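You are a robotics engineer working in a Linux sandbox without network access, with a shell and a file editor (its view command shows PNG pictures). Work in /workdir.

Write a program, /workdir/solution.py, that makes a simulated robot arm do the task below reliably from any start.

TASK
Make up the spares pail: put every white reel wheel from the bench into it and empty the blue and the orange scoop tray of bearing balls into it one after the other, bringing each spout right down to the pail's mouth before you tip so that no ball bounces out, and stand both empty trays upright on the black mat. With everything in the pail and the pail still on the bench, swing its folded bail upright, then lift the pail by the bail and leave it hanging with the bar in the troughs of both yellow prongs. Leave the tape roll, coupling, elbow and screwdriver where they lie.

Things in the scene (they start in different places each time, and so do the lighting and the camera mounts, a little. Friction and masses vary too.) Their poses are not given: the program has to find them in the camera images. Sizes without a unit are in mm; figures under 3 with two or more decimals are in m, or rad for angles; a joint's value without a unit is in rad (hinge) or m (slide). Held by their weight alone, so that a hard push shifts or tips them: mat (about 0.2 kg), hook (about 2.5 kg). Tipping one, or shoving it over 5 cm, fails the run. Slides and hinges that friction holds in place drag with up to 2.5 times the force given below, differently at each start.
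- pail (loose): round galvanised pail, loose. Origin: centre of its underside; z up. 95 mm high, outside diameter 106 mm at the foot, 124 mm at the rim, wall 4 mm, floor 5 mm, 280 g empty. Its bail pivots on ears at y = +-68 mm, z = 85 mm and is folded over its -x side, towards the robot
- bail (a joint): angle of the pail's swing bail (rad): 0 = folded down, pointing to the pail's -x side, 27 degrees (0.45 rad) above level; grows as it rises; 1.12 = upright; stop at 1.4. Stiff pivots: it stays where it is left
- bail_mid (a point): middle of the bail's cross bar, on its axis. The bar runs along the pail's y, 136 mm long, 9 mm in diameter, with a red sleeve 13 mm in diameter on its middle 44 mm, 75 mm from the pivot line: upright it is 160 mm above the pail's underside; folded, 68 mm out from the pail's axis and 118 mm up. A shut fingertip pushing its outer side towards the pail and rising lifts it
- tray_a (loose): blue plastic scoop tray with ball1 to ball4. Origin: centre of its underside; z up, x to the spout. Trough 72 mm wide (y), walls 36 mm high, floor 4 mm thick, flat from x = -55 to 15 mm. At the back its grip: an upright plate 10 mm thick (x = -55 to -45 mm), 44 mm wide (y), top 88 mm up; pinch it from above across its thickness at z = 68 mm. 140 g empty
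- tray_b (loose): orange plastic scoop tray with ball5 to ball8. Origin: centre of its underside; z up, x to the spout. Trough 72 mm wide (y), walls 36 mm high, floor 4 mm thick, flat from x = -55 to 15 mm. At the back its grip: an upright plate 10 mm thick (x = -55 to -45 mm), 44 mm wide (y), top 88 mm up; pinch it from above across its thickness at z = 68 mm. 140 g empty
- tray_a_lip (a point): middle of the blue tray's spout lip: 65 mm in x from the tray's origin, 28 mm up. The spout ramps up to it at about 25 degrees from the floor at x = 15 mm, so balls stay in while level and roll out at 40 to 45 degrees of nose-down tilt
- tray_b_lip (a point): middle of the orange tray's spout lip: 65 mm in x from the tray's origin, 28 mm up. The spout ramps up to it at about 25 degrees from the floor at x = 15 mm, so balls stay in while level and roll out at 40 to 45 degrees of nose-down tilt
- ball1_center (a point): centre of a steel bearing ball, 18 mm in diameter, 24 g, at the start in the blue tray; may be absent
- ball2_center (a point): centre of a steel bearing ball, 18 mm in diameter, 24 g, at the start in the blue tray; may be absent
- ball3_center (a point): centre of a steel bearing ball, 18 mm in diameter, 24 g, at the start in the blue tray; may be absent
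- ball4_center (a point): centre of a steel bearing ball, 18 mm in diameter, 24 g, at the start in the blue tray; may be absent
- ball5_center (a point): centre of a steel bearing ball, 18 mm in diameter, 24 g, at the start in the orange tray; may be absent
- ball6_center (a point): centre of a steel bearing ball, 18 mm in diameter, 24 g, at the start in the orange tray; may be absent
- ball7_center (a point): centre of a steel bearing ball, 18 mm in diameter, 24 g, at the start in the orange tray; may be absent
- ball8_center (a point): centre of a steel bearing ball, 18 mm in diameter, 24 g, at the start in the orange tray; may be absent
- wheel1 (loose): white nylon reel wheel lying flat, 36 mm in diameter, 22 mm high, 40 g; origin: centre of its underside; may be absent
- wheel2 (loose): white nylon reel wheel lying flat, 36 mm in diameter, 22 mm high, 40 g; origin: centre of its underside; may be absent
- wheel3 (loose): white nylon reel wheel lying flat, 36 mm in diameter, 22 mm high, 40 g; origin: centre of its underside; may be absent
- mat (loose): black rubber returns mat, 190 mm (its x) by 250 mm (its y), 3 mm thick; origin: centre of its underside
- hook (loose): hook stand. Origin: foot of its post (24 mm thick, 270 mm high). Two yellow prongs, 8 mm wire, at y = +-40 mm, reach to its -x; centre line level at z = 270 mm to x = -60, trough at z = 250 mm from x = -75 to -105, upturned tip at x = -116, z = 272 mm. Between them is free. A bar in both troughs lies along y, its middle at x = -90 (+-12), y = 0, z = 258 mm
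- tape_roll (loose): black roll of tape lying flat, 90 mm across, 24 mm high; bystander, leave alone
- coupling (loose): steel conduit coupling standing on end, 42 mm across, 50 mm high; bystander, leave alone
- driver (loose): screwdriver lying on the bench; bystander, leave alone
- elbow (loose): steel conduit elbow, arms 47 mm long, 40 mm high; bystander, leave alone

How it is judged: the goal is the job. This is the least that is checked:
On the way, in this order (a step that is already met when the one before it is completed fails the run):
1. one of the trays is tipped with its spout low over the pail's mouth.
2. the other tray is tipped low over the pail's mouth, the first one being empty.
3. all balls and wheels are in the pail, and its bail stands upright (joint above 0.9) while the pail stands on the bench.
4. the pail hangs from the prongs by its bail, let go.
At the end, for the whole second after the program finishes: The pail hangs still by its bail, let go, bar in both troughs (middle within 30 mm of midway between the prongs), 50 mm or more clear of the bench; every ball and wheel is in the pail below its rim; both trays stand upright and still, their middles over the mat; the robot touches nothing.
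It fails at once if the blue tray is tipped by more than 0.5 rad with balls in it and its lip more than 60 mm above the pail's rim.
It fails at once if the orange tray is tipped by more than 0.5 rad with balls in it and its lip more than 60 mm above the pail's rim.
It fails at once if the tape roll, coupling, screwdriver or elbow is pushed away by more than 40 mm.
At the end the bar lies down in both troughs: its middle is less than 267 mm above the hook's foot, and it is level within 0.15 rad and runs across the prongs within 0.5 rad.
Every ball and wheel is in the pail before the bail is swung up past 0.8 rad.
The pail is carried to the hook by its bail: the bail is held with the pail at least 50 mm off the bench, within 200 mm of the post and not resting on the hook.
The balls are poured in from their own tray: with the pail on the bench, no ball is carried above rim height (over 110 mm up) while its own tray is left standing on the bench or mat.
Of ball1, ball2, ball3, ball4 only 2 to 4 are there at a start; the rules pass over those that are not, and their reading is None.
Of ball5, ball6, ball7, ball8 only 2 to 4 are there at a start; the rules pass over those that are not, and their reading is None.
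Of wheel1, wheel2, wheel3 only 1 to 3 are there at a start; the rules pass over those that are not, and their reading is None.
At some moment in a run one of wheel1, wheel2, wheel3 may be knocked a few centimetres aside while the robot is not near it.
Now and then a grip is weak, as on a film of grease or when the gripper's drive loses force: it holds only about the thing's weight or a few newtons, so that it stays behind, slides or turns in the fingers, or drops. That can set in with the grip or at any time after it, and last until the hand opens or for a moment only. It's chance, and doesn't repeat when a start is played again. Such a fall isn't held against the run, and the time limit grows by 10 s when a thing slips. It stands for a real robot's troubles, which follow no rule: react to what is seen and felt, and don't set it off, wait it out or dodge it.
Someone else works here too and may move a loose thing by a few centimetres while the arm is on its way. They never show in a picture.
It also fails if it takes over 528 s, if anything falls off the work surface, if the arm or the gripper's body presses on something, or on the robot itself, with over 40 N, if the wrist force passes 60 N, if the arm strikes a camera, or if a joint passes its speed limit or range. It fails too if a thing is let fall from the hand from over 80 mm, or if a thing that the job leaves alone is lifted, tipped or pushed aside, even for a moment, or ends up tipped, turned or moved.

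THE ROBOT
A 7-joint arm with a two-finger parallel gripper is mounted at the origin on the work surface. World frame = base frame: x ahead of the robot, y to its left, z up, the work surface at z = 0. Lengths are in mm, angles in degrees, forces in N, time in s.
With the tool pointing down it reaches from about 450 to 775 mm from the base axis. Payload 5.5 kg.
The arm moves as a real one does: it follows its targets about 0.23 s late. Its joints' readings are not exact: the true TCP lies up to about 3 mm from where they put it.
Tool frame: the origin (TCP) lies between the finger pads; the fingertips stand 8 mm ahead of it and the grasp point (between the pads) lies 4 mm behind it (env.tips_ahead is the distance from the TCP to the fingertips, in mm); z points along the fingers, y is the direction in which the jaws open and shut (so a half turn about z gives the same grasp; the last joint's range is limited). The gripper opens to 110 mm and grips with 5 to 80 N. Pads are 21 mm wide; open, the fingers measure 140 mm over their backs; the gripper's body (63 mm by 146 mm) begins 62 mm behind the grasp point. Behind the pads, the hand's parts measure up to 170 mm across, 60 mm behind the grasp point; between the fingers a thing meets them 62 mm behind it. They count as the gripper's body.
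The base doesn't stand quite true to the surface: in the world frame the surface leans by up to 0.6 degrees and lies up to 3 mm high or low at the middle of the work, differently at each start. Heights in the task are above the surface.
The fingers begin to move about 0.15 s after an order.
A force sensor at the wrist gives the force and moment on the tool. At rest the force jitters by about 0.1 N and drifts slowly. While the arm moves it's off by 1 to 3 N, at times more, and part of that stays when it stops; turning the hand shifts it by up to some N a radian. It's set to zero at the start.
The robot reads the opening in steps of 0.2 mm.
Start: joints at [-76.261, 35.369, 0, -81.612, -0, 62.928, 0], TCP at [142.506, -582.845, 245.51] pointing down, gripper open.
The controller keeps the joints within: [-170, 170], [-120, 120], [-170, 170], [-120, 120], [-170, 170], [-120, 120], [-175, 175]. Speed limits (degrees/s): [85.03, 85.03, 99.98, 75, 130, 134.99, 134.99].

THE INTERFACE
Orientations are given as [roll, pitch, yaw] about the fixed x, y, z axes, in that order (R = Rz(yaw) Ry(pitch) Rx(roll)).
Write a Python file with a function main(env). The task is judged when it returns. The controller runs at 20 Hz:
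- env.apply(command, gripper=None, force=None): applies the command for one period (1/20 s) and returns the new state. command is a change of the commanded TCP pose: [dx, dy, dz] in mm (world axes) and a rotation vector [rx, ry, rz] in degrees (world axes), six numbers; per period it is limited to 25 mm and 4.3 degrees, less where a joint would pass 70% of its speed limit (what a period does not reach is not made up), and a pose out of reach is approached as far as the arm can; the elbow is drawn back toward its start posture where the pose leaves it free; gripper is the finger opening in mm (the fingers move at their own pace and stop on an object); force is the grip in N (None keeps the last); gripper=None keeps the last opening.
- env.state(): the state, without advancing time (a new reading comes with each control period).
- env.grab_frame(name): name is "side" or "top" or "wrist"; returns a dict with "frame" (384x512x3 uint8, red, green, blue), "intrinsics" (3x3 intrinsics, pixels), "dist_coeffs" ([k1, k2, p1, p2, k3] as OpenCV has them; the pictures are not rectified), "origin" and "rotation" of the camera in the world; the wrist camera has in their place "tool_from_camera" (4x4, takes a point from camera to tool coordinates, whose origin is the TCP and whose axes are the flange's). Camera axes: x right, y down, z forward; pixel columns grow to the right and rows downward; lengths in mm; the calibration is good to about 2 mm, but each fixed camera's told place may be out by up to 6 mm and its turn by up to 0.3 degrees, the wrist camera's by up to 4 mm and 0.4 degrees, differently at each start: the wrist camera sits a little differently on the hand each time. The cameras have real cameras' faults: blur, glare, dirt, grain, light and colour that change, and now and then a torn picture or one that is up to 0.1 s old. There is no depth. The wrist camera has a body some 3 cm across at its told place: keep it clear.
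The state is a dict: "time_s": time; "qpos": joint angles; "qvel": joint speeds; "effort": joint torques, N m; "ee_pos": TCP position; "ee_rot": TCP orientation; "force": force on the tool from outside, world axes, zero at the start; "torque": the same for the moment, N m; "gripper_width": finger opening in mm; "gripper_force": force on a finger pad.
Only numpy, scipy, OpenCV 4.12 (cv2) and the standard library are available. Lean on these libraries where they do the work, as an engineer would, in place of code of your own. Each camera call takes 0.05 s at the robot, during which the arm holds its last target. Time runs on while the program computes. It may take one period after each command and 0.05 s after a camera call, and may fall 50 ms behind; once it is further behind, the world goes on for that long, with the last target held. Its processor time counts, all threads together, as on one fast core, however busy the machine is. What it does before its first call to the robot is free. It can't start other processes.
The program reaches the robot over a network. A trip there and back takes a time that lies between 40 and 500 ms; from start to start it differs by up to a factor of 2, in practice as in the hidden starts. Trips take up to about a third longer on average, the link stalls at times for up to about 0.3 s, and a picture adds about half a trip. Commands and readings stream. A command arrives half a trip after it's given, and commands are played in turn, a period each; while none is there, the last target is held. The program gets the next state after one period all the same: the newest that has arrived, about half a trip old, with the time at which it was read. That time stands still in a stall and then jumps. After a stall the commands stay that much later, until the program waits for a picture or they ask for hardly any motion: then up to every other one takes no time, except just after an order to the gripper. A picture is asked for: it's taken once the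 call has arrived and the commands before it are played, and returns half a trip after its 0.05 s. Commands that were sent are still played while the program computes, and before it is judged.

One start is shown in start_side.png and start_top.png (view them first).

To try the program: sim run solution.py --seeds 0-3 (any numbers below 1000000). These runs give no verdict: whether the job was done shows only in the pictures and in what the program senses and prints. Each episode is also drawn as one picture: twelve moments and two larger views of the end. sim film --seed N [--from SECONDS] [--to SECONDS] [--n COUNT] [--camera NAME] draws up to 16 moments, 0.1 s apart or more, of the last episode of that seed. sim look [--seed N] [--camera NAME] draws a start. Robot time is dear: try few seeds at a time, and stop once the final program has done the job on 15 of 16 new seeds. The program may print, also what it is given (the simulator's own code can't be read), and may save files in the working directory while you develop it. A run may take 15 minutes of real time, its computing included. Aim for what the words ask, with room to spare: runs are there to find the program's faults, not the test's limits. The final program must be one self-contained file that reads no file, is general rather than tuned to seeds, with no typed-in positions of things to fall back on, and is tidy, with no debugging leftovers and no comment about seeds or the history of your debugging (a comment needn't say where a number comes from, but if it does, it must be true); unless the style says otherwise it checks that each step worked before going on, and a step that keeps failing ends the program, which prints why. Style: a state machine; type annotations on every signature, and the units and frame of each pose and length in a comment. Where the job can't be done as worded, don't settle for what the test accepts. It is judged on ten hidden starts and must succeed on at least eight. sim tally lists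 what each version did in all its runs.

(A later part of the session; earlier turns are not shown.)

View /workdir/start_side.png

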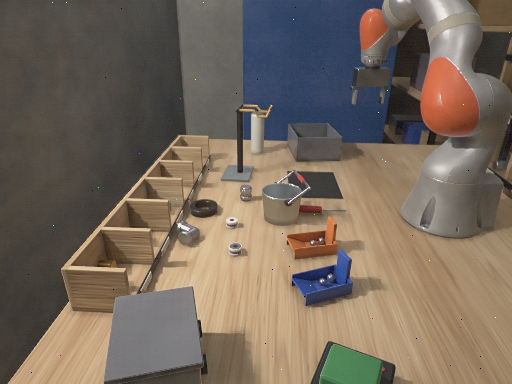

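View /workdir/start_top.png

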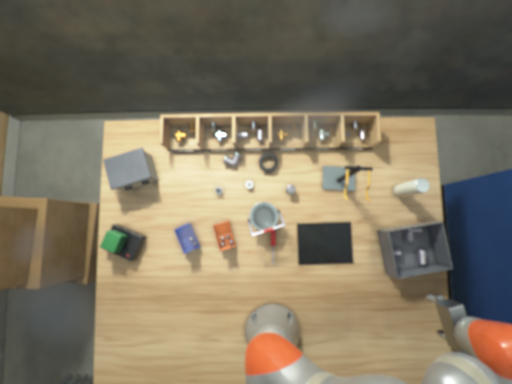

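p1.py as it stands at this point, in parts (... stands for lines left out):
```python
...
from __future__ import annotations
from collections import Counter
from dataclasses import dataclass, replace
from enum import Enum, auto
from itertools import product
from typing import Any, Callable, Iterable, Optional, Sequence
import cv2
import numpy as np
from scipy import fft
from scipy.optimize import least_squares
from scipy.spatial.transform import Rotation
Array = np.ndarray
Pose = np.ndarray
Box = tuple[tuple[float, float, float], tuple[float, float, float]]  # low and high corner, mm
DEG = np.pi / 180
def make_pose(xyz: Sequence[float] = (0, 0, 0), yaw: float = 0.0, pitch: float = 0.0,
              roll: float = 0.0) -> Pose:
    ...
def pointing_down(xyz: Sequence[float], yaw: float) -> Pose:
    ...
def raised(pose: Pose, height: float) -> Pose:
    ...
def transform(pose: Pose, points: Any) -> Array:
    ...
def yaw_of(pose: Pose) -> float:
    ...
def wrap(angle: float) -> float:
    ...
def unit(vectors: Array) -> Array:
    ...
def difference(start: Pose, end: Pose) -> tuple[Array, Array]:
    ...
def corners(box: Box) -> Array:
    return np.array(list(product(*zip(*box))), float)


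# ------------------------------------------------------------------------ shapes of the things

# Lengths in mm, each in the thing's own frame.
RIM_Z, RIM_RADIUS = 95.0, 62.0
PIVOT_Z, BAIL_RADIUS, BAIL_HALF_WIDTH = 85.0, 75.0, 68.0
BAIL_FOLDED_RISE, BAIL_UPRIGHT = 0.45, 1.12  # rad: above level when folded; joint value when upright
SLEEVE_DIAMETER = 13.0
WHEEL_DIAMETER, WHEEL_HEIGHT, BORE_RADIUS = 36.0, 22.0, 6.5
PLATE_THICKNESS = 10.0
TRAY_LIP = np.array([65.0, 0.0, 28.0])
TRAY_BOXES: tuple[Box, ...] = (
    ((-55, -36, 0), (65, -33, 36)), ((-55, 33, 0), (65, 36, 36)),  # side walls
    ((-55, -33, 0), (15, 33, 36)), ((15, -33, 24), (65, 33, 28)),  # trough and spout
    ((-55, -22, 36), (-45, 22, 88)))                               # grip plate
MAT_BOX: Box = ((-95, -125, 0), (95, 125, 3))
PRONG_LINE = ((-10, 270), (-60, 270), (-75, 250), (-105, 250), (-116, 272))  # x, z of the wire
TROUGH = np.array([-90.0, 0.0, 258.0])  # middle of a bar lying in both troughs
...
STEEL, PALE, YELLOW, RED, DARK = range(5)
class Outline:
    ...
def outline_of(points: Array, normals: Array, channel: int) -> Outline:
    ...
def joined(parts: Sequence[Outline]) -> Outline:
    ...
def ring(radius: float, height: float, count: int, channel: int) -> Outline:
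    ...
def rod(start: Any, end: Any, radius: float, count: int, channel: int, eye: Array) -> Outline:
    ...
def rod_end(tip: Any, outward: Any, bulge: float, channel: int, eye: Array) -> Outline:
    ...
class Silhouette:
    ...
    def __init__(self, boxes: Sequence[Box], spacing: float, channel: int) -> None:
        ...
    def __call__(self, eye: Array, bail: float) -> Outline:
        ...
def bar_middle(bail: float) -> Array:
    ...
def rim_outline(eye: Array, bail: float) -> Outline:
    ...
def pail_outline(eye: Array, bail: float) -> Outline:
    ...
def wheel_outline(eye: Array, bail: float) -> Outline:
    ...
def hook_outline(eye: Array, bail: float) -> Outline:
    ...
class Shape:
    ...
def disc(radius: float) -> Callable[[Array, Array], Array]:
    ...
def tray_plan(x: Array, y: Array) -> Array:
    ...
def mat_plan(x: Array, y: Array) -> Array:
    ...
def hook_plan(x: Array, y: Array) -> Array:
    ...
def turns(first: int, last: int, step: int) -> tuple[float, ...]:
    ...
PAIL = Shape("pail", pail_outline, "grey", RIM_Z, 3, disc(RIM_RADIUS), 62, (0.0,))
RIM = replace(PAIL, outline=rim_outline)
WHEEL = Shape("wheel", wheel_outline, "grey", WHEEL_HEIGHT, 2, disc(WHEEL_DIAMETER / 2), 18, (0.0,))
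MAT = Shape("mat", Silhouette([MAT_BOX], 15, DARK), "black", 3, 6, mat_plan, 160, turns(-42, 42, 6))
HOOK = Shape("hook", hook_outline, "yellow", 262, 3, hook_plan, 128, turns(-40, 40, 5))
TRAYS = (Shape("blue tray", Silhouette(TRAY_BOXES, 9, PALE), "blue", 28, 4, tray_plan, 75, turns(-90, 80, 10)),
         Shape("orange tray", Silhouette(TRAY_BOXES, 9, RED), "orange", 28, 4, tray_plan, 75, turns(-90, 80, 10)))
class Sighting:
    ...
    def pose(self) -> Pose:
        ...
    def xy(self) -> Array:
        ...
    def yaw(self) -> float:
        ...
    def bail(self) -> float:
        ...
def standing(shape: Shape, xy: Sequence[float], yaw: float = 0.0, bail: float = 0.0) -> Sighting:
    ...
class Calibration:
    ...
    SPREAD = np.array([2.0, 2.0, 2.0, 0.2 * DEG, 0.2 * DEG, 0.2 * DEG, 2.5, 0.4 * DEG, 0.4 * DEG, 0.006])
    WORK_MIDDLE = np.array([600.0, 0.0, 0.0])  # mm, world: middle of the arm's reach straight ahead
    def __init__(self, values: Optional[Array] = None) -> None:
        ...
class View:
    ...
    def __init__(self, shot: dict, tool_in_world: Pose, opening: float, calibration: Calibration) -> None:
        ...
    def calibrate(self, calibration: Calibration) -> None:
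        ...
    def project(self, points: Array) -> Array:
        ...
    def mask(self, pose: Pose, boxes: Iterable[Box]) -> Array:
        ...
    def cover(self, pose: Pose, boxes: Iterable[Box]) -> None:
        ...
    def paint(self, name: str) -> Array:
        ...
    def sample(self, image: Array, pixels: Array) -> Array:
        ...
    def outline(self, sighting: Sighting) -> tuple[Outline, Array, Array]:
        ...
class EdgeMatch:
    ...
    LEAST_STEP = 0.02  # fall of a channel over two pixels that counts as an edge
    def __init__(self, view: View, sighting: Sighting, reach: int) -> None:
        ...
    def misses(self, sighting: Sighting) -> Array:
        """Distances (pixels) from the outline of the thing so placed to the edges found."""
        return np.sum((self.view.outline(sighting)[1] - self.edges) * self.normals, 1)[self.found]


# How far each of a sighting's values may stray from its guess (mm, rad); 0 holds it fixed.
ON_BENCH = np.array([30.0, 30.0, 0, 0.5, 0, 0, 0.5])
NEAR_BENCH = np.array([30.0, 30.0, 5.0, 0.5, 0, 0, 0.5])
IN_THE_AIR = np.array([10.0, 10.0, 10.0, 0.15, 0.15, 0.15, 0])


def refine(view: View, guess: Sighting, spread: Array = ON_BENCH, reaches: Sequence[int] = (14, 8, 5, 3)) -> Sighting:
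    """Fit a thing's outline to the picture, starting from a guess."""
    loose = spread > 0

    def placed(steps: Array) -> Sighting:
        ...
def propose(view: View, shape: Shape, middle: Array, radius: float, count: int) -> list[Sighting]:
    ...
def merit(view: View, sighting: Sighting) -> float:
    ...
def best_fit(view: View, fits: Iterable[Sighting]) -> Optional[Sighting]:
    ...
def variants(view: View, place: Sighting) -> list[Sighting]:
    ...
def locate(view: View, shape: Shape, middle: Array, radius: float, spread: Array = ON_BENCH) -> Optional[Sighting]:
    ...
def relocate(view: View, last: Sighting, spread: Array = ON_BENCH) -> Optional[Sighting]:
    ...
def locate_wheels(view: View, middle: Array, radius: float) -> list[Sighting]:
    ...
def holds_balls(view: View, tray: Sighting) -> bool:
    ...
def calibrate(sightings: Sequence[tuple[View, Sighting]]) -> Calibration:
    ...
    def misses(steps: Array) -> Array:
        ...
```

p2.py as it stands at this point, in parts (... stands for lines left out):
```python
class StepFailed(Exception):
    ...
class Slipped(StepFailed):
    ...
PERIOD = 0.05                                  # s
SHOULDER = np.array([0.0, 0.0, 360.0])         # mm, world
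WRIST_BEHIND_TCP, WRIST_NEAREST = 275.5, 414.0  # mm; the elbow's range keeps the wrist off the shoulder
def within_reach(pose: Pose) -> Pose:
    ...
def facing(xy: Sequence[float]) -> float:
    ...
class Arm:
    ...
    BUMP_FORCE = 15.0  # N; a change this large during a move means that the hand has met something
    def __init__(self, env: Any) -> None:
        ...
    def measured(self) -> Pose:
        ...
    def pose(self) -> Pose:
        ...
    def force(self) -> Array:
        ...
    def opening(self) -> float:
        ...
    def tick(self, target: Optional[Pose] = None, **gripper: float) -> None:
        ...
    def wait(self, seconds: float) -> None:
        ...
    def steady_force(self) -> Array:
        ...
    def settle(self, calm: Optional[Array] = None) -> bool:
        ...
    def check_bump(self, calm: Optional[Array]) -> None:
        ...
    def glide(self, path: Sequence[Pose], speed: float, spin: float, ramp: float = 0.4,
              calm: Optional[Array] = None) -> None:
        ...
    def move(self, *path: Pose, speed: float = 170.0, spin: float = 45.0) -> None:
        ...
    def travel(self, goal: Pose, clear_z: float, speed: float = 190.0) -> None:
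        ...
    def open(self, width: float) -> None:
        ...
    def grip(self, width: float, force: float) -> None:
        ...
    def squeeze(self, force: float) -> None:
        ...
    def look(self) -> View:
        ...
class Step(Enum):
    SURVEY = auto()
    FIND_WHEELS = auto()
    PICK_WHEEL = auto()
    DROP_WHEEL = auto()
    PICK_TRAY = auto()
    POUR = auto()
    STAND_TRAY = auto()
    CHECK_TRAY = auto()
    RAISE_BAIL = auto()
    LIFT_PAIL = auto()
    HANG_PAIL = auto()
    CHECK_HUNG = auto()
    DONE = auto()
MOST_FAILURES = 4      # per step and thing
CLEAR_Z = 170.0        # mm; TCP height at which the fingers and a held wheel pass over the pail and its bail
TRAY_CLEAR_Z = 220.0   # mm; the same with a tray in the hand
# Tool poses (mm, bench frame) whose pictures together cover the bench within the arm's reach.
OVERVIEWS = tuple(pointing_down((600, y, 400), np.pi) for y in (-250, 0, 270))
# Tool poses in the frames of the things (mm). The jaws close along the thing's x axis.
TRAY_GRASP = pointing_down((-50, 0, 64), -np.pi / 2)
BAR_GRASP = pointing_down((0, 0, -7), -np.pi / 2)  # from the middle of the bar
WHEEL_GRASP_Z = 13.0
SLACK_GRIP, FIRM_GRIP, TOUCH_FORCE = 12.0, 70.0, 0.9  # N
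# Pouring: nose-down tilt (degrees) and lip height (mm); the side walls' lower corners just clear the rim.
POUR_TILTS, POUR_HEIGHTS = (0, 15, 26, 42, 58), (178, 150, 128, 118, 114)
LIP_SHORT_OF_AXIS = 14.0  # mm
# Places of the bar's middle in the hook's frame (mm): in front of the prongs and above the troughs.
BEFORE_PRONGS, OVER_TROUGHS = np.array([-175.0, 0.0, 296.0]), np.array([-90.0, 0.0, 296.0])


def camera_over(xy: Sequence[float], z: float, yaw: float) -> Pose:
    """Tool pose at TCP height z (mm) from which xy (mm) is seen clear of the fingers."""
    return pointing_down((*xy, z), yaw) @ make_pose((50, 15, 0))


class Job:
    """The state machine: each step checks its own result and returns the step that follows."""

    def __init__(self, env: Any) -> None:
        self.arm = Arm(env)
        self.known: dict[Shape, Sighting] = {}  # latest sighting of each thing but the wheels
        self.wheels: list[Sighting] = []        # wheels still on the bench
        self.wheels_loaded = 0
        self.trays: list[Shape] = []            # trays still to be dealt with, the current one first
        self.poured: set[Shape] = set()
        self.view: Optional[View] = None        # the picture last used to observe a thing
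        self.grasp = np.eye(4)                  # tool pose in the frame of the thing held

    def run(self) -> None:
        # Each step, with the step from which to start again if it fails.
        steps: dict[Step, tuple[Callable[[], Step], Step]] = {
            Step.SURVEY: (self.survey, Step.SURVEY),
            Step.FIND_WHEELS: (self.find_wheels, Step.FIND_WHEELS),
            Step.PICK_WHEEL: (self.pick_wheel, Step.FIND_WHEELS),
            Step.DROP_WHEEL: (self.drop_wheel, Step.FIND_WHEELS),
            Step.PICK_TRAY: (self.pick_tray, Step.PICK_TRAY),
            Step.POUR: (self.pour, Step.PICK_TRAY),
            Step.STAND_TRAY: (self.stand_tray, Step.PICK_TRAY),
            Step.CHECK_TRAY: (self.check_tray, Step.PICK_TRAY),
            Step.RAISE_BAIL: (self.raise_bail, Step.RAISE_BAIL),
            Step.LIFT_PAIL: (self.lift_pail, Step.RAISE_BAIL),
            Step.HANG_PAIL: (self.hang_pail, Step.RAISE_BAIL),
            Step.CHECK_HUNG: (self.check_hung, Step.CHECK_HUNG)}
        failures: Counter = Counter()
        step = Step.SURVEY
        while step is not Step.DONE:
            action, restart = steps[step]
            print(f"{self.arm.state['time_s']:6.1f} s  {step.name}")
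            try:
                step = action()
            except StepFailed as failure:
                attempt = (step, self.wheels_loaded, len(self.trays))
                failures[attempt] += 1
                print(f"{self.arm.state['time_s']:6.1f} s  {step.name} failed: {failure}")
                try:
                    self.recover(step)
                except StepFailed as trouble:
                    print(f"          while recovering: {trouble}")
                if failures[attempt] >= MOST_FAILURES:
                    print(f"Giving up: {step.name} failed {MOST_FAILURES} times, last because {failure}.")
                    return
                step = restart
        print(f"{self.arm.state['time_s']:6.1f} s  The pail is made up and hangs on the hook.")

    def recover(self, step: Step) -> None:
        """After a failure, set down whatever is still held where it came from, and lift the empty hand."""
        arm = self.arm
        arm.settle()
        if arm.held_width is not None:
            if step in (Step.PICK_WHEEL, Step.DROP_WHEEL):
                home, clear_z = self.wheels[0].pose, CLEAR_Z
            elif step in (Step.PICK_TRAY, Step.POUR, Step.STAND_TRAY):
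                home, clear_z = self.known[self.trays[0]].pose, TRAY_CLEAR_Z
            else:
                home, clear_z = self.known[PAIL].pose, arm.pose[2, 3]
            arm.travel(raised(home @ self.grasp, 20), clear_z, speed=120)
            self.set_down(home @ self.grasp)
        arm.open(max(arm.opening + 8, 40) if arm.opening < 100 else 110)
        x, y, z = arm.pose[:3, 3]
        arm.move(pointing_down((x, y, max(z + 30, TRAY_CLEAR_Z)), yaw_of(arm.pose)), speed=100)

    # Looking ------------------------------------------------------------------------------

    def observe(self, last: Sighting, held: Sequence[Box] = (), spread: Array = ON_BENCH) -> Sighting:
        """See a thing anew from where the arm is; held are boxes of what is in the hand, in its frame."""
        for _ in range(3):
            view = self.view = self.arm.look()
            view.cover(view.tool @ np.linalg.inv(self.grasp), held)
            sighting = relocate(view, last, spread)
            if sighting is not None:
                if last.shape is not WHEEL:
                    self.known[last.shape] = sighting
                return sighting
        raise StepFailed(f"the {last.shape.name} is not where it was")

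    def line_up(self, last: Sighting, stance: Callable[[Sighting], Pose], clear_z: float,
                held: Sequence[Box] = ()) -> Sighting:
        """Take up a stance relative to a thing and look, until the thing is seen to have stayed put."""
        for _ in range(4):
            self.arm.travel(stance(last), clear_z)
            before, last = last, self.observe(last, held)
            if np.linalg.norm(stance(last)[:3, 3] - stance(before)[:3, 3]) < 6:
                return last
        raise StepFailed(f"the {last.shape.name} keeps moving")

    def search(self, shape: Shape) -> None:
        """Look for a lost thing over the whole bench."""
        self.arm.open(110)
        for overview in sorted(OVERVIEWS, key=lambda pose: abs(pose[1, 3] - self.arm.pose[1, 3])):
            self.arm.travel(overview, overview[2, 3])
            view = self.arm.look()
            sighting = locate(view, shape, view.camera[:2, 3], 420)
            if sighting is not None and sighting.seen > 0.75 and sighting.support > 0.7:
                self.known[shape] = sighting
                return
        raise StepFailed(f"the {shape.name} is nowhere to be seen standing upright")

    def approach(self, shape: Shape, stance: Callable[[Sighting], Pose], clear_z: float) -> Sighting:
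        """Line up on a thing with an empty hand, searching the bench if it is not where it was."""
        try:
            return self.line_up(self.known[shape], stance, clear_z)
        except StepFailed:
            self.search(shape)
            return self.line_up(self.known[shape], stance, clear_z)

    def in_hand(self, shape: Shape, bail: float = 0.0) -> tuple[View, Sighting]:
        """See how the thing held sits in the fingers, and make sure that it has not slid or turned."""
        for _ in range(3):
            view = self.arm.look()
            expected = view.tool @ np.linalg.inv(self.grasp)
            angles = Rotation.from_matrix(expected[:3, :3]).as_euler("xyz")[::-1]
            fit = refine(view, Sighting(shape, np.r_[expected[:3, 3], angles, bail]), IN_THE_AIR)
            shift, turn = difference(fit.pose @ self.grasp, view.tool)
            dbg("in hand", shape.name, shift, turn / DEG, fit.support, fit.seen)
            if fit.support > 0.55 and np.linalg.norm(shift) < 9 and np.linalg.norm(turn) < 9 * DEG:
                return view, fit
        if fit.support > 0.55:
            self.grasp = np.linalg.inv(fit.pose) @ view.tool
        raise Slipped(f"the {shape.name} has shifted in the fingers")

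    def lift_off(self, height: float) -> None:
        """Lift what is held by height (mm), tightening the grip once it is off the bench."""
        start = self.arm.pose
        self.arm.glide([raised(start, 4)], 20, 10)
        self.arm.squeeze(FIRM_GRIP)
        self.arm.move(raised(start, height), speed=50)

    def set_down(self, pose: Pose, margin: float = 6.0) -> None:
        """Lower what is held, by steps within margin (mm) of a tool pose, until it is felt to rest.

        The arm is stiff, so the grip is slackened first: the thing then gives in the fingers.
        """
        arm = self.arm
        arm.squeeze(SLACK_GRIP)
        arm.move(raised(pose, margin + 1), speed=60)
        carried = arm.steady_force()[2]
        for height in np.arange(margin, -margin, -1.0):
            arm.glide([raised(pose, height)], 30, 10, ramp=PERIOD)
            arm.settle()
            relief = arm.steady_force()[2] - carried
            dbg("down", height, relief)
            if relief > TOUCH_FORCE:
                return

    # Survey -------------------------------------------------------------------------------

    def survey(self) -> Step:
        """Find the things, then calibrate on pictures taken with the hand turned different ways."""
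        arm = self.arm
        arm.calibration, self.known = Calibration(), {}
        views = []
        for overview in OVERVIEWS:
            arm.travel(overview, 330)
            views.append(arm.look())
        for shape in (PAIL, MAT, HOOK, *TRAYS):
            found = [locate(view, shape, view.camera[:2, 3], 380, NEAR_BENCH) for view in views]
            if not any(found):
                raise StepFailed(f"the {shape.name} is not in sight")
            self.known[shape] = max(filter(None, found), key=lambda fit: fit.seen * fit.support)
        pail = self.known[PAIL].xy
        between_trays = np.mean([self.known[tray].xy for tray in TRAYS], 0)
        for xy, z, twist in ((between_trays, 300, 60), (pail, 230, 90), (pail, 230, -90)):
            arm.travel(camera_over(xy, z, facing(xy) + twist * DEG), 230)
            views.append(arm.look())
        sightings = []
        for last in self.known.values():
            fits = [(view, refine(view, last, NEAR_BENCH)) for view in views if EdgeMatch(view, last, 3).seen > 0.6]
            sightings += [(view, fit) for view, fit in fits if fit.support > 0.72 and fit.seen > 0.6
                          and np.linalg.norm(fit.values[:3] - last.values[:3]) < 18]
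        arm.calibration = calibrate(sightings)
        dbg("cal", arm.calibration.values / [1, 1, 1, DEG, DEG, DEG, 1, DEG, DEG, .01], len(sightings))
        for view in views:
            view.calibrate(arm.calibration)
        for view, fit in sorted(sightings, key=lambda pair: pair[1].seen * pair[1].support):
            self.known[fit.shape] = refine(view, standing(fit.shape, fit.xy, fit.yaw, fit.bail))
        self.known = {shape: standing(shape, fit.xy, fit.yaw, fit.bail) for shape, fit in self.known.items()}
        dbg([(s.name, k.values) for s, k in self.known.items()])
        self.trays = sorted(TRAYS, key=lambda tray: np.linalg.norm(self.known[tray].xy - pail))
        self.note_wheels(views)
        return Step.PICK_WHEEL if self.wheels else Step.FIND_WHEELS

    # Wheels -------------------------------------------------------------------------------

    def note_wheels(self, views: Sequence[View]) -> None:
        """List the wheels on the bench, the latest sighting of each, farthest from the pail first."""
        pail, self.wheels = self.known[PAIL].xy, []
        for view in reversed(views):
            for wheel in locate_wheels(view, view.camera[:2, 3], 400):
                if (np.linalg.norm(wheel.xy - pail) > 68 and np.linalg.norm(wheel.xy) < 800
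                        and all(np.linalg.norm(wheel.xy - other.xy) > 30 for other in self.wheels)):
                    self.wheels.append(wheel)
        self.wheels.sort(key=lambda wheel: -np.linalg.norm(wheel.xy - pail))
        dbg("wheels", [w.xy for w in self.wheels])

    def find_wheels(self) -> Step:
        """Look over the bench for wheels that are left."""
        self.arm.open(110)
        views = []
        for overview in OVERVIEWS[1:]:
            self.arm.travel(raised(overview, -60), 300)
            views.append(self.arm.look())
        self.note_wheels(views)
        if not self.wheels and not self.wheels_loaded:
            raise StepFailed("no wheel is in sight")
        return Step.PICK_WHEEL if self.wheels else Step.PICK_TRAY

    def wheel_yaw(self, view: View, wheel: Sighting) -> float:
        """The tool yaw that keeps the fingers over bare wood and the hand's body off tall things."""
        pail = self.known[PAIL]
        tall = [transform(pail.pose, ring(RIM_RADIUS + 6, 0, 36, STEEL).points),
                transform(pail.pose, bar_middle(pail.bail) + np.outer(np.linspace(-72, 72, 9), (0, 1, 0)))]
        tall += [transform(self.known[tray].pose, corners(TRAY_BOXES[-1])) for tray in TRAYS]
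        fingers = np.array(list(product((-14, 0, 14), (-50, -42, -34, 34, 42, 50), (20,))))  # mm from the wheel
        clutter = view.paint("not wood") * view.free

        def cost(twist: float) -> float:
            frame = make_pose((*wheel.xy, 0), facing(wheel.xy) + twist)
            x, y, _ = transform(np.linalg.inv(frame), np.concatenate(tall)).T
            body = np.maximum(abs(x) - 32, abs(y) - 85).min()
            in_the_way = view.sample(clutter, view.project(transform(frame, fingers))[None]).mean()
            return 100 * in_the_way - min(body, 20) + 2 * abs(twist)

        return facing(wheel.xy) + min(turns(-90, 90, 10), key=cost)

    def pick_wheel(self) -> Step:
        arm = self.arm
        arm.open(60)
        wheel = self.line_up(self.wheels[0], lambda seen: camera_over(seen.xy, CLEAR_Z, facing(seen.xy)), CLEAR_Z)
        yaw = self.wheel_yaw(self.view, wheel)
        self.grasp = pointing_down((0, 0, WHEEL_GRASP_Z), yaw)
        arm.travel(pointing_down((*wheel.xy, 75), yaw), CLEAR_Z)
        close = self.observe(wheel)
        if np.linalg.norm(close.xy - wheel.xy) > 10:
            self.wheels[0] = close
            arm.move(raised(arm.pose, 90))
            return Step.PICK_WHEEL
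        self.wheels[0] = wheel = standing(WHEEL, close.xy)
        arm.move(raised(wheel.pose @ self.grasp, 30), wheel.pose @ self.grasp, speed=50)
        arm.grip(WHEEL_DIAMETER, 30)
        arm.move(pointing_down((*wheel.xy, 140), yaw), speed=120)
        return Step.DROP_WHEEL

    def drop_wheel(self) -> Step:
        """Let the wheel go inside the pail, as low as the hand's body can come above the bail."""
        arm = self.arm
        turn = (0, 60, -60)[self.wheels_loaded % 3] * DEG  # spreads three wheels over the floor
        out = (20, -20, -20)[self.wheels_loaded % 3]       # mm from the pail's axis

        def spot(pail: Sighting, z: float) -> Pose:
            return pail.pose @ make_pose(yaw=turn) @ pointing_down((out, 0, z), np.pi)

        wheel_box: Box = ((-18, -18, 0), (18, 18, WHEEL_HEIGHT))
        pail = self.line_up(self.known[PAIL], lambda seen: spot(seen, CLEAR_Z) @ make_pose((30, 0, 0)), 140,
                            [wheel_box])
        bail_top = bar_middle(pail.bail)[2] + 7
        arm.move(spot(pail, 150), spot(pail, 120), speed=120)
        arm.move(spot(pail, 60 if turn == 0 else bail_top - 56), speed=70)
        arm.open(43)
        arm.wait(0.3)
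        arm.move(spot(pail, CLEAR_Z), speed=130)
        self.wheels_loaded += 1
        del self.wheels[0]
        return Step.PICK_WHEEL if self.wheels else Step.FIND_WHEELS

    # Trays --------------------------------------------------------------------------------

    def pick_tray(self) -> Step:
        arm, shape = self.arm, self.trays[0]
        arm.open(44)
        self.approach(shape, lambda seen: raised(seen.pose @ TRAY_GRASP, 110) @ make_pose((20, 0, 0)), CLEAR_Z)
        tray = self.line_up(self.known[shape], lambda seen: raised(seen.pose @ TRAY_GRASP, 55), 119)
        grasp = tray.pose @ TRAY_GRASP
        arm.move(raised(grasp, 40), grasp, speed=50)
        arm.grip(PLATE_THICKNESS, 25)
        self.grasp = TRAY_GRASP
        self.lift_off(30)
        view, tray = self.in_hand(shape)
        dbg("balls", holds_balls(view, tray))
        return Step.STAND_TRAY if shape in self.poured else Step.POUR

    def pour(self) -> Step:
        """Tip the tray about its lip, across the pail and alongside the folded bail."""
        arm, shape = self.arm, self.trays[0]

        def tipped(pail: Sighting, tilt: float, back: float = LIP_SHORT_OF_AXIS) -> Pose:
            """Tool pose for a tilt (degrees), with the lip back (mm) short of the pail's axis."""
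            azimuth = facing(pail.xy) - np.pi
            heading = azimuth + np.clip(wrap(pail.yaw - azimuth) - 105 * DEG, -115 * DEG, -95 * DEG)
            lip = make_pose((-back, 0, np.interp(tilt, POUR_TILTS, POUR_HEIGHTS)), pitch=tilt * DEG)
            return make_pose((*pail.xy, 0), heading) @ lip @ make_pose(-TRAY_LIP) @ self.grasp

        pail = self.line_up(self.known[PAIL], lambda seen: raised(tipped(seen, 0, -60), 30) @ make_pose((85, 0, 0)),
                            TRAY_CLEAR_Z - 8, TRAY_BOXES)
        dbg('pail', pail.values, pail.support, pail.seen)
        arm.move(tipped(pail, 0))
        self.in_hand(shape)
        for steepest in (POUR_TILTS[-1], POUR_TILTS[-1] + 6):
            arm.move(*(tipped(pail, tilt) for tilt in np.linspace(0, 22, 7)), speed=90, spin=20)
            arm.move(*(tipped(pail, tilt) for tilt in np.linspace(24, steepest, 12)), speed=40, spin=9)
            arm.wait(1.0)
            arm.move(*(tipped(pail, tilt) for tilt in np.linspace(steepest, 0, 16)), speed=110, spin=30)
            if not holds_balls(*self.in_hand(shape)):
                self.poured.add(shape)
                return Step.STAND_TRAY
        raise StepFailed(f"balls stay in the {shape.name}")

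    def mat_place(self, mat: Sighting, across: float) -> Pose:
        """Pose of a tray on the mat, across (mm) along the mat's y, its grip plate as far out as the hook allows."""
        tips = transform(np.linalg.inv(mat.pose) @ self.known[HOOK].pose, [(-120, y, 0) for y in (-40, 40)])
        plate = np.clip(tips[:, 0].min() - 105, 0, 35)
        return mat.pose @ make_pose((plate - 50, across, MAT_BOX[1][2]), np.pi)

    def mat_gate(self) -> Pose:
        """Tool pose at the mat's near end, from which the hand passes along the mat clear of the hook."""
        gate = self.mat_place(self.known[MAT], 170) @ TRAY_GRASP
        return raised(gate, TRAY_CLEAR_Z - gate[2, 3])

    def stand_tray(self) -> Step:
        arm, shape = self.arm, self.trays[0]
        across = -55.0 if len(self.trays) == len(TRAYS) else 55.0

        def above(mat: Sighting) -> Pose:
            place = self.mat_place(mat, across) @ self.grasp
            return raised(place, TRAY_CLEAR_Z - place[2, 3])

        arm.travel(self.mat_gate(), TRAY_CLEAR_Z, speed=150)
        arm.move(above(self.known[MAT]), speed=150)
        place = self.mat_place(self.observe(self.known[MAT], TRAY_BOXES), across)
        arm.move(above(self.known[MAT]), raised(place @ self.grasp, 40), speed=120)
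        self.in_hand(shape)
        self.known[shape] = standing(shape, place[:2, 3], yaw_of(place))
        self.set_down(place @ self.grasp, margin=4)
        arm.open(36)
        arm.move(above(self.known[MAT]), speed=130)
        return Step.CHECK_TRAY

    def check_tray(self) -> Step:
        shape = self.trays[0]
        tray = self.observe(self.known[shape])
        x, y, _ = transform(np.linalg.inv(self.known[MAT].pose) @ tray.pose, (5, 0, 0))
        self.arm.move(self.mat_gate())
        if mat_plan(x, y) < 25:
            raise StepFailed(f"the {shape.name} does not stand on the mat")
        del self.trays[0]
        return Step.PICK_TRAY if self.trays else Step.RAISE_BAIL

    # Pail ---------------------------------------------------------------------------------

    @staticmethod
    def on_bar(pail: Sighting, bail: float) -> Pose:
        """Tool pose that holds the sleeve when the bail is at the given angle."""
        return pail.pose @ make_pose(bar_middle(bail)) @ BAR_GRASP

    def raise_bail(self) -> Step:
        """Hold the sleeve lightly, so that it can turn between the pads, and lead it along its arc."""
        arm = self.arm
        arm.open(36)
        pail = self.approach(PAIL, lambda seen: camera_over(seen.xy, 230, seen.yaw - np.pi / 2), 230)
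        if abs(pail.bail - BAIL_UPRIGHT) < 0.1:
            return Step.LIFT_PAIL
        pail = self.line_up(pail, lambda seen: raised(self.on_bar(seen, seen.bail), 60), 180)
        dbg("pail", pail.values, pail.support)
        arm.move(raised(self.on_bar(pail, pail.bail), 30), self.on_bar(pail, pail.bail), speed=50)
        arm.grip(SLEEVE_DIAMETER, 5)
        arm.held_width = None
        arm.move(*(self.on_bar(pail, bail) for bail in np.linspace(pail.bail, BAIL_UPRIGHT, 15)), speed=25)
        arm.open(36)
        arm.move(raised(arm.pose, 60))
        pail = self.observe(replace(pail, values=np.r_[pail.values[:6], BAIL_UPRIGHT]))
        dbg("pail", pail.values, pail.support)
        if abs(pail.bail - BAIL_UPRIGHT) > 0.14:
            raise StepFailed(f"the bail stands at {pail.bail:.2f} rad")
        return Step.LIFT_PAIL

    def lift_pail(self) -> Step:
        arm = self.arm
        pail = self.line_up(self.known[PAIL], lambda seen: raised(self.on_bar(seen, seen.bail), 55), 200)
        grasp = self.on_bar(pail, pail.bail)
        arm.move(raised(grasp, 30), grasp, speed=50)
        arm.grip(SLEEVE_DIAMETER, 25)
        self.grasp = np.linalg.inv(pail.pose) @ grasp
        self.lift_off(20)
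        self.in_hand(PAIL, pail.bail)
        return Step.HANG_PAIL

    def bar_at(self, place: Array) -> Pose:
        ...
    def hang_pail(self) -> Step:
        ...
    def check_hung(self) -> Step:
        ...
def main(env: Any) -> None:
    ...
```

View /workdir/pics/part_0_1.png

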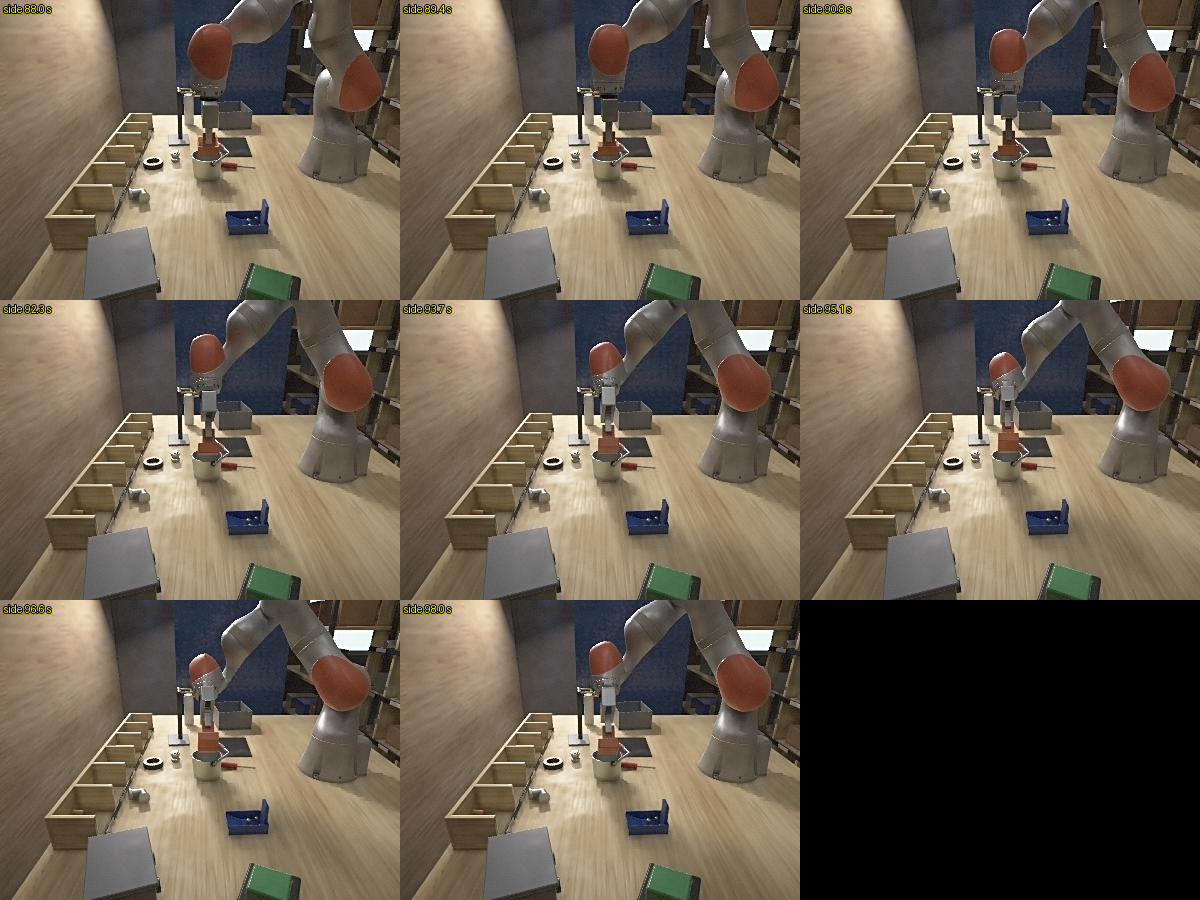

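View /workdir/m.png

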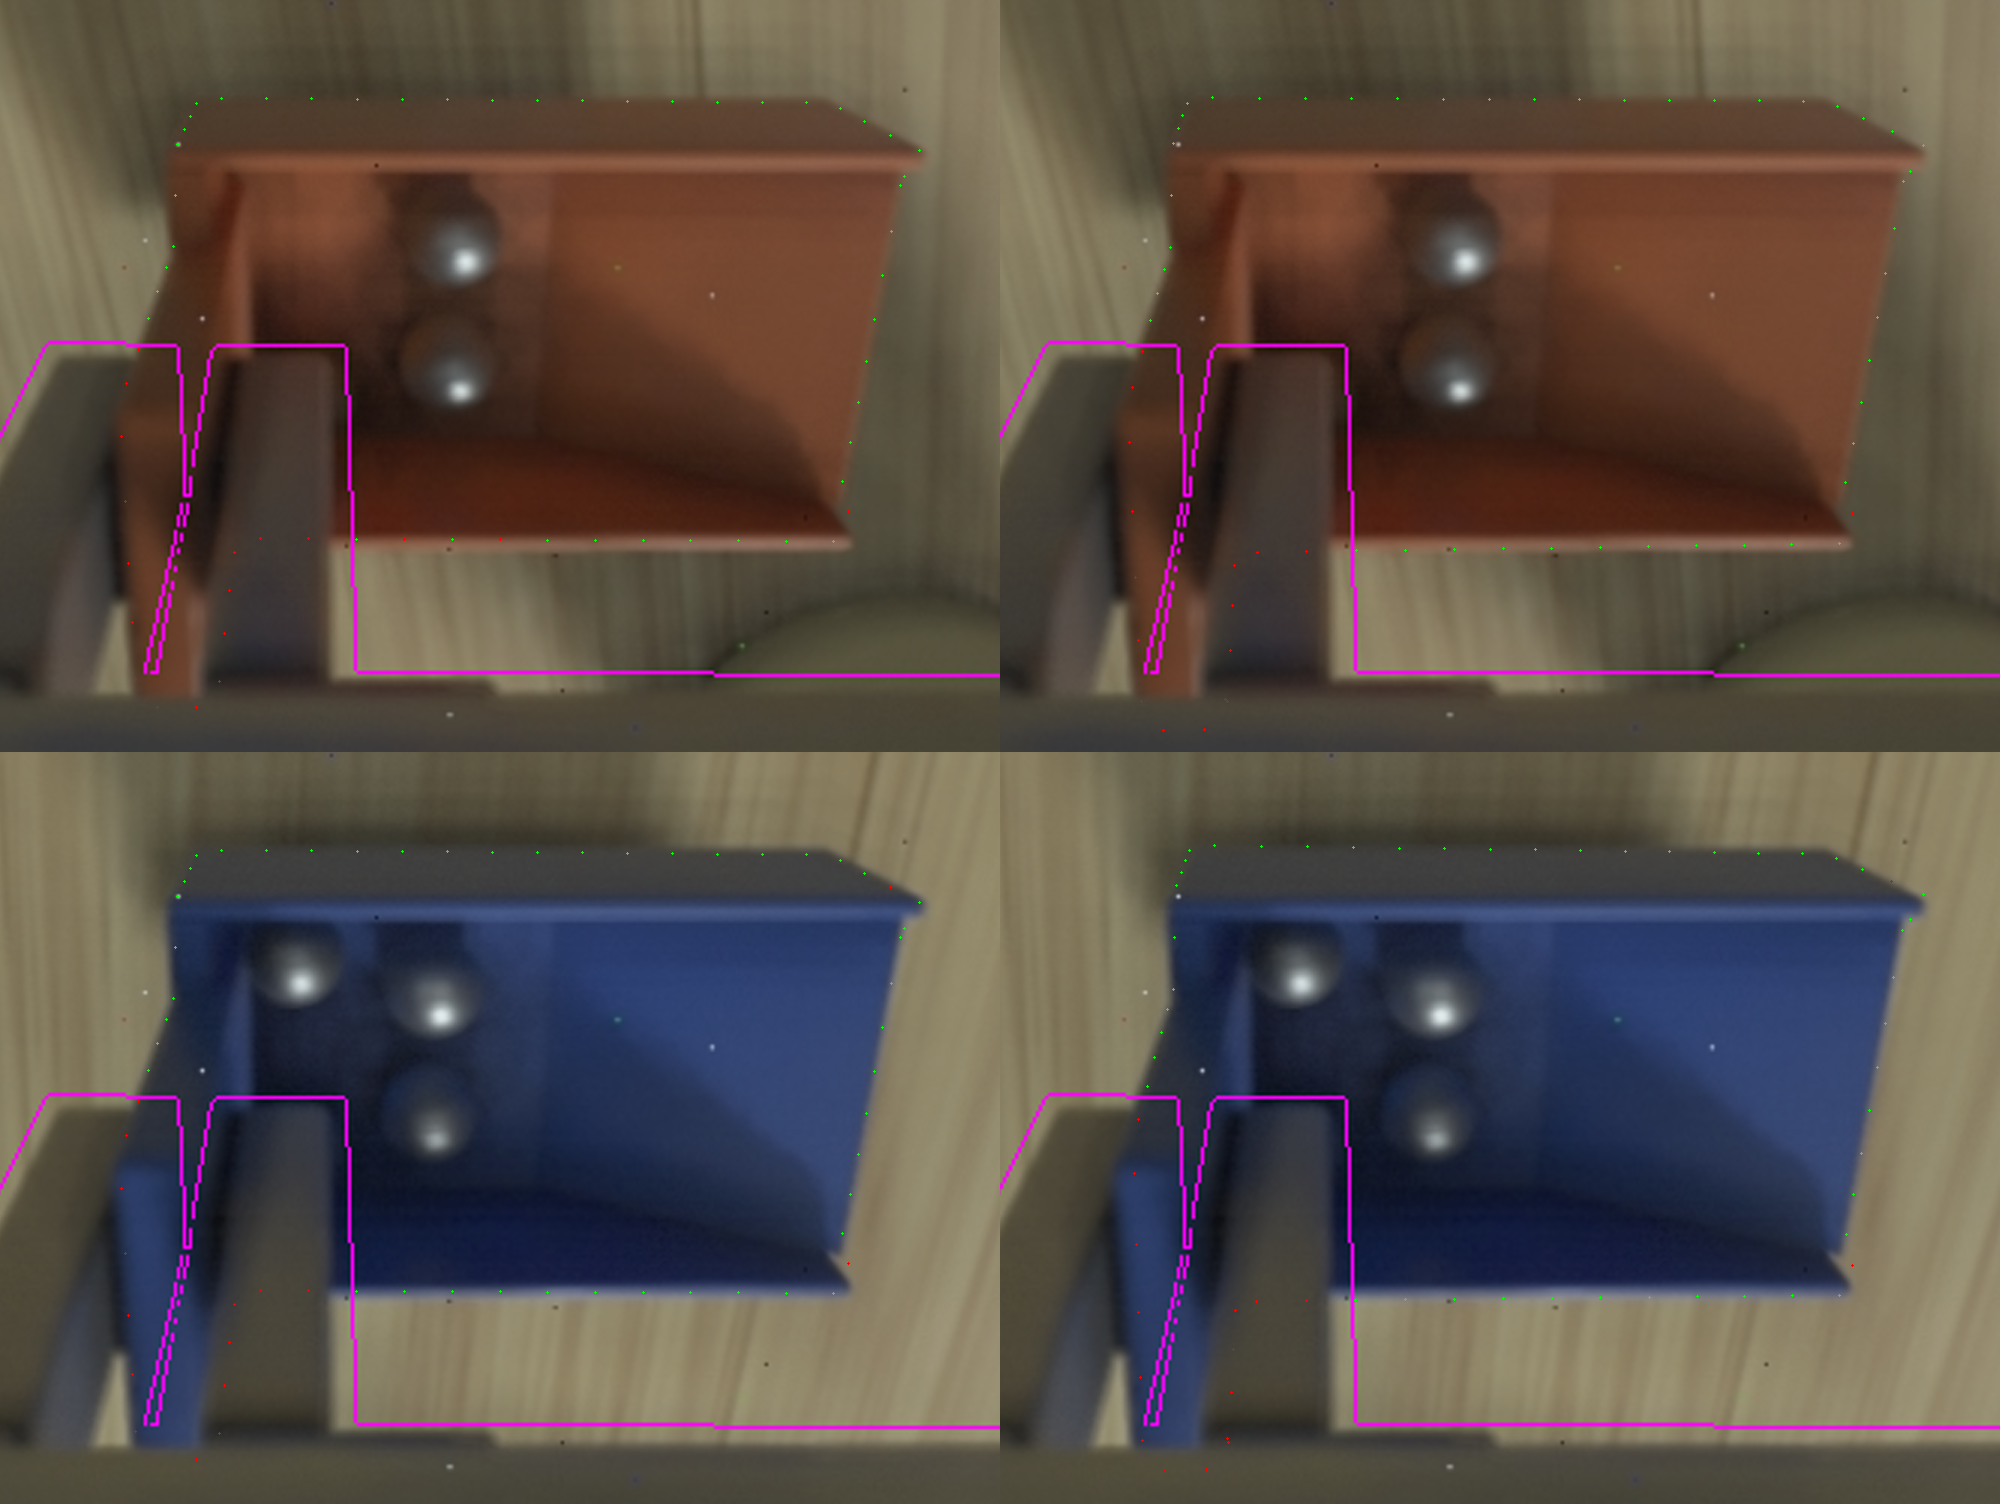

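```bash
cd /workdir; python3 - <<'E'
s=open('p1.py').read()
s=s.replace("IN_THE_AIR = np.array([10.0, 10.0, 10.0, 0.15, 0.15, 0.15, 0])","IN_THE_AIR = np.array([10.0, 10.0, 10.0, 0.1, 0.1, 0.1, 0])\nBETWEEN_PADS = np.array([10.0, 10.0, 10.0, 0, 0, 0.1, 0])")
s=s.replace("((-55, -33, 0), (15, 33, 36)), ((15, -33, 24), (65, 33, 28))","((-55, -33, 0), (15, 33, 36)), ((15, -33, 24), (64, 33, 27))")
open('p1.py','w').write(s)
s=open('p2.py').read()
s=s.replace("bail]), IN_THE_AIR)\n            shift","bail]),\n                         IN_THE_AIR if shape is PAIL else BETWEEN_PADS)\n            shift")
a=s.index("    def raise_bail"); b=s.index("    def lift_pail")
s=s[:a]+'''    def raise_bail(self) -> Step:
        """Swing the bail up in strokes, the hand turning with it about the pivot line.

        The pads then drive the bail by their moment, and hardly push the pail sideways.
        """
        arm = self.arm
        arm.open(36)
        pail = self.approach(PAIL, lambda seen: camera_over(seen.xy, 230, seen.yaw - np.pi / 2), 230)
        for _ in range(5):
            pail = self.line_up(pail, lambda seen: raised(self.on_bar(seen), 55), 0)
            dbg("pail", pail.values, pail.support)
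            rest = BAIL_UPRIGHT - pail.bail
            if abs(rest) < 0.09:
                return Step.LIFT_PAIL
            grasp, pivot = self.on_bar(pail), pail.pose @ make_pose((0, 0, PIVOT_Z))
            stroke = rest / np.ceil(abs(rest) / BAIL_STROKE)
            arm.move(raised(grasp, 30), grasp, speed=50)
            arm.grip(SLEEVE_DIAMETER, 8)
            arm.move(*(pivot @ make_pose(pitch=turn) @ np.linalg.inv(pivot) @ grasp
                       for turn in np.linspace(0, stroke, 10)), speed=30, spin=18)
            arm.open(36)
            pail = standing(PAIL, pail.xy, pail.yaw, pail.bail + stroke)
            arm.move(arm.pose @ make_pose((0, 0, -35)), raised(self.on_bar(pail), 55), speed=70, spin=35)
        raise StepFailed(f"the bail stays at {pail.bail:.2f} rad")

'''+s[b:]
s=s.replace('''    def on_bar(pail: Sighting, bail: float) -> Pose:
        """Tool pose that holds the sleeve when the bail is at the given angle."""
        return pail.pose @ make_pose(bar_middle(bail)) @ BAR_GRASP''','''    def on_bar(pail: Sighting) -> Pose:
        """Tool pose that holds the bail's sleeve from above."""
        return pail.pose @ make_pose(bar_middle(pail.bail)) @ BAR_GRASP''')
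s=s.replace("""        pail = self.line_up(self.known[PAIL], lambda seen: raised(self.on_bar(seen, seen.bail), 55), 200)
        grasp = self.on_bar(pail, pail.bail)
""","""        pail = self.known[PAIL]
        grasp = self.on_bar(pail)
""")
s=s.replace("WHEEL_GRASP_Z = 13.0\n","WHEEL_GRASP_Z = 13.0\nBAIL_STROKE = 0.6  # rad; the most that the hand leans in one stroke\n")
s=s.replace("tips[:, 0].min() - 105, 0, 35","tips[:, 0].min() - 108, 0, 50")
open('p2.py','w').write(s)
E
cat p1.py p2.py dev_tail.py > dev.py; time sim run dev.py --seeds 2-3
```

```text
seed 2: ran (365.99 s, 8.72 s of it while the program computed)
  peaks (forces smoothed over 0.04 s; joint_speed as a share of its limit): {'wrist_N': 27.84, 'joint_speed': 0.52}; upsets: ['pail was moved 19 mm at 52.2 s', 'wheel2 knocked at 66.5 s']
  printed:
       0.0 s  SURVEY
             cal [-2.98 -0.7  -1.21 -0.71  0.21  0.03 -1.38 -0.18  0.48 -0.61] 13
             [('pail', array([545.45,   2.17,   0.  ,  -0.39,   0.  ,   0.  ,   0.18])), ('mat', array([ 381.89, -271.51,    0.  ,    0.12,    0.  ,    0.  ,    0.  ])), ('hook', array([ 674.87, -313.25,    0.  ,   -0.02,    0.  ,    0.  ,    0.  ])), ('blue tray', array([424.5 , 364.82,   0.  ,  -0.05,   0.  ,   0.  ,   0.  ])), ('orange tray', array([410.16, 208.45,   0.  ,  -0.13,   0.  ,   0.  ,   0.  ]))]
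             wheels [array([604.17, 328.7 ]), array([627.88, 232.79])]
      32.0 s  PICK_WHEEL
      50.3 s  DROP_WHEEL
      64.2 s  PICK_WHEEL
      77.8 s  DROP_WHEEL
      88.2 s  FIND_WHEELS
             wheels []
      96.9 s  PICK_TRAY
             in hand orange tray [ 0.22  0.76 -1.97] [-1.21  0.18  0.  ] 0.96 0.75
             balls True
     111.3 s  POUR
             pail [562.59  -6.71   0.    -0.4    0.     0.     0.16] 0.85 0.65
             in hand orange tray [ 0.58 -0.48 -2.34] [ 0.7   1.45 -0.  ] 0.89 0.75
             in hand orange tray [ 0.58 -0.42 -2.5 ] [ 0.74  1.54 -0.  ] 0.89 0.75
             in hand orange tray [ 0.61 -0.43 -2.47] [ 0.75  1.55 -0.  ] 0.87 0.75
     146.7 s  POUR failed: balls stay in the orange tray
             down 6.0 0.05
             down 5.0 0.13
             down 4.0 0.2
             down 3.0 0.19
             down 2.0 0.17
             down 1.0 0.19
             down 0.0 0.23
             down -1.0 27.71
     165.7 s  PICK_TRAY
             in hand orange tray [-0.06 -0.35 -1.88] [ 0. -0. -0.] 0.94 0.75
             balls True
     178.1 s  POUR
             pail [562.49  -6.87   0.    -0.4    0.     0.     0.15] 0.85 0.65
             in hand orange tray [ 0.62 -0.44 -2.49] [ 0.71  1.48 -0.  ] 0.85 0.75
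             in hand orange tray [ 0.57 -0.41 -2.44] [ 0.68  1.41 -0.  ] 0.87 0.75
             in hand orange tray [-0.32  0.16 -2.3 ] [ 0.19  0.4  -0.  ] 0.89 0.75
     212.9 s  POUR failed: balls stay in the orange tray
             down 6.0 -0.01
             down 5.0 0.1
             down 4.0 0.15
             down 3.0 0.18
             down 2.0 0.13
             down 1.0 0.07
             down 0.0 0.0
             down -1.0 27.79
     232.0 s  PICK_TRAY
             in hand orange tray [ 0.07  0.28 -1.93] [-0.6   0.08  0.  ] 0.94 0.75
             balls True
     244.5 s  POUR
             pail [562.51  -7.05   0.    -0.4    0.     0.     0.15] 0.85 0.65
             in hand orange tray [ 0.66 -0.49 -2.49] [0.71 1.48 0.  ] 0.87 0.75
             in hand orange tray [ 0.6  -0.42 -2.44] [ 0.67  1.39 -0.  ] 0.89 0.75
             in hand orange tray [ 0.52 -0.36 -2.42] [ 0.62  1.29 -0.  ] 0.91 0.75
     279.7 s  POUR failed: balls stay in the orange tray
             down 6.0 -0.14
             down 5.0 -0.23
             down 4.0 -0.16
             down 3.0 0.06
             down 2.0 -0.05
             down 1.0 -0.12
             down 0.0 -0.02
             down -1.0 27.49
     298.9 s  PICK_TRAY
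             in hand orange tray [-0.17 -0.83 -1.85] [ 0.46 -0.06 -0.  ] 0.94 0.75
             balls True
     311.4 s  POUR
             pail [562.52  -6.96   0.    -0.4    0.     0.     0.15] 0.83 0.65
             in hand orange tray [ 0.55 -0.39 -2.42] [ 0.68  1.42 -0.  ] 0.89 0.75
             in hand orange tray [ 0.52 -0.37 -2.41] [ 0.67  1.39 -0.  ] 0.89 0.75
             in hand orange tray [-0.34  0.16 -2.3 ] [ 0.21  0.44 -0.  ] 0.89 0.75
     346.2 s  POUR failed: balls stay in the orange tray
             down 6.0 -0.13
             down 5.0 -0.1
             down 4.0 -0.04
             down 3.0 0.01
             down 2.0 -0.05
             down 1.0 0.05
             down 0.0 1.35
    Giving up: POUR failed 4 times, last because balls stay in the orange tray.
    tag 38438 qmax [ 76.  64.  38. 119.  55.  88.  96.]
seed 3: ran (288.83 s, 10.31 s of it while the program computed)
  peaks (forces smoothed over 0.04 s; joint_speed as a share of its limit): {'wrist_N': 24.51, 'joint_speed': 0.47}; upsets: ['pail was moved 25 mm at 23.3 s', 'wheel3 knocked at 34.5 s']
  printed:
       0.0 s  SURVEY
             cal [-3.08  1.5   0.18 -0.47  0.47 -0.07 -0.33 -0.21  0.35 -0.67] 10
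             [('pail', array([559.36,  44.7 ,   0.  ,   0.04,   0.  ,   0.  ,   0.14])), ('mat', array([ 392.68, -263.22,    0.  ,    0.13,    0.  ,    0.  ,    0.  ])), ('hook', array([ 655.58, -317.17,    0.  ,   -0.08,    0.  ,    0.  ,    0.  ])), ('blue tray', array([406.37, 227.96,   0.  ,   0.09,   0.  ,   0.  ,   0.  ])), ('orange tray', array([448.84, 383.41,   0.  ,   0.06,   0.  ,   0.  ,   0.  ]))]
             wheels [array([593.02, 341.03]), array([629.2 , 209.63])]
      31.0 s  PICK_WHEEL
      48.0 s  DROP_WHEEL
      61.5 s  PICK_WHEEL
      76.4 s  DROP_WHEEL
      86.5 s  FIND_WHEELS
             wheels []
      95.3 s  PICK_TRAY
             in hand blue tray [-0.27  0.21  0.73] [-0.07 -0.01  0.  ] 0.85 0.75
             balls True
     109.0 s  POUR
             pail [546.91  66.06   0.     0.05   0.     0.     0.14] 0.82 0.65
             in hand blue tray [-0.5   0.35  0.31] [ 0.01  0.04 -0.  ] 0.92 0.76
             in hand blue tray [ 0.9 -0.3  0.4] [ 0.33  1.53 -0.  ] 0.91 0.75
     129.8 s  STAND_TRAY
             in hand blue tray [-0.42  1.08 -0.02] [-0.46 -0.06  0.  ] 0.92 0.76
             down 4.0 -0.14
             down 3.0 -0.03
             down 2.0 1.08
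     148.3 s  CHECK_TRAY
     151.8 s  PICK_TRAY
     165.7 s  PICK_TRAY failed: the fingers closed on nothing
     169.3 s  PICK_TRAY
             in hand orange tray [0.14 1.42 1.19] [-1.39 -0.07  0.  ] 0.89 0.75
             balls True
     181.0 s  POUR
             pail [547.07  65.65   0.     0.03   0.     0.     0.15] 0.77 0.65
             in hand orange tray [ 2.08 -0.74  0.26] [ 0.67  2.79 -0.  ] 0.87 0.75
             in hand orange tray [ 1.61 -0.57  0.15] [ 0.56  2.36 -0.  ] 0.87 0.75
     201.3 s  STAND_TRAY
             in hand orange tray [-0.2   0.67  0.3 ] [-0.18 -0.02  0.  ] 0.9 0.76
             down 4.0 -0.14
             down 3.0 -0.04
             down 2.0 -0.14
             down 1.0 25.14
     220.3 s  CHECK_TRAY
     223.1 s  RAISE_BAIL
             pail [546.21  65.15   0.     0.05   0.     0.     0.14] 0.76
             pail [545.17  65.67   0.     0.06   0.     0.     0.63] 0.73
             pail [544.07  65.44   0.     0.05   0.     0.     1.11] 0.65
     253.3 s  LIFT_PAIL
             in hand pail [0.29 1.7  1.24] [-1.73 -0.01 -1.53] 0.69 0.55
     259.8 s  HANG_PAIL
             hook [ 656.14 -318.47    0.     -0.09    0.      0.      0.  ] 0.87 0.87
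             in hand pail [-1.26  1.54  1.61] [-1.54 -1.1  -0.68] 0.62 0.55
             hook [ 655.19 -317.74    0.     -0.08    0.      0.      0.  ] 0.82 0.47
             down 6.0 -0.1
             down 5.0 -0.25
             down 4.0 -0.06
             down 3.0 -0.05
             down 2.0 3.01
     283.5 s  CHECK_HUNG
             hung [-0.26 -0.62  1.09] [ 560.72 -306.42   99.23   -0.08    0.03    0.03    1.12] 0.63
     287.1 s  The pail is made up and hangs on the hook.
    tag 80635 qmax [ 76.  63.  32. 119.  51.  89. 120.]
seed 2 drawn, picture: /workdir/pics/film_12_2.png
seed 3 drawn, picture: /workdir/pics/film_12_3.png
2 run

real	7m20.890s
user	0m0.040s
sys	0m0.017s
```

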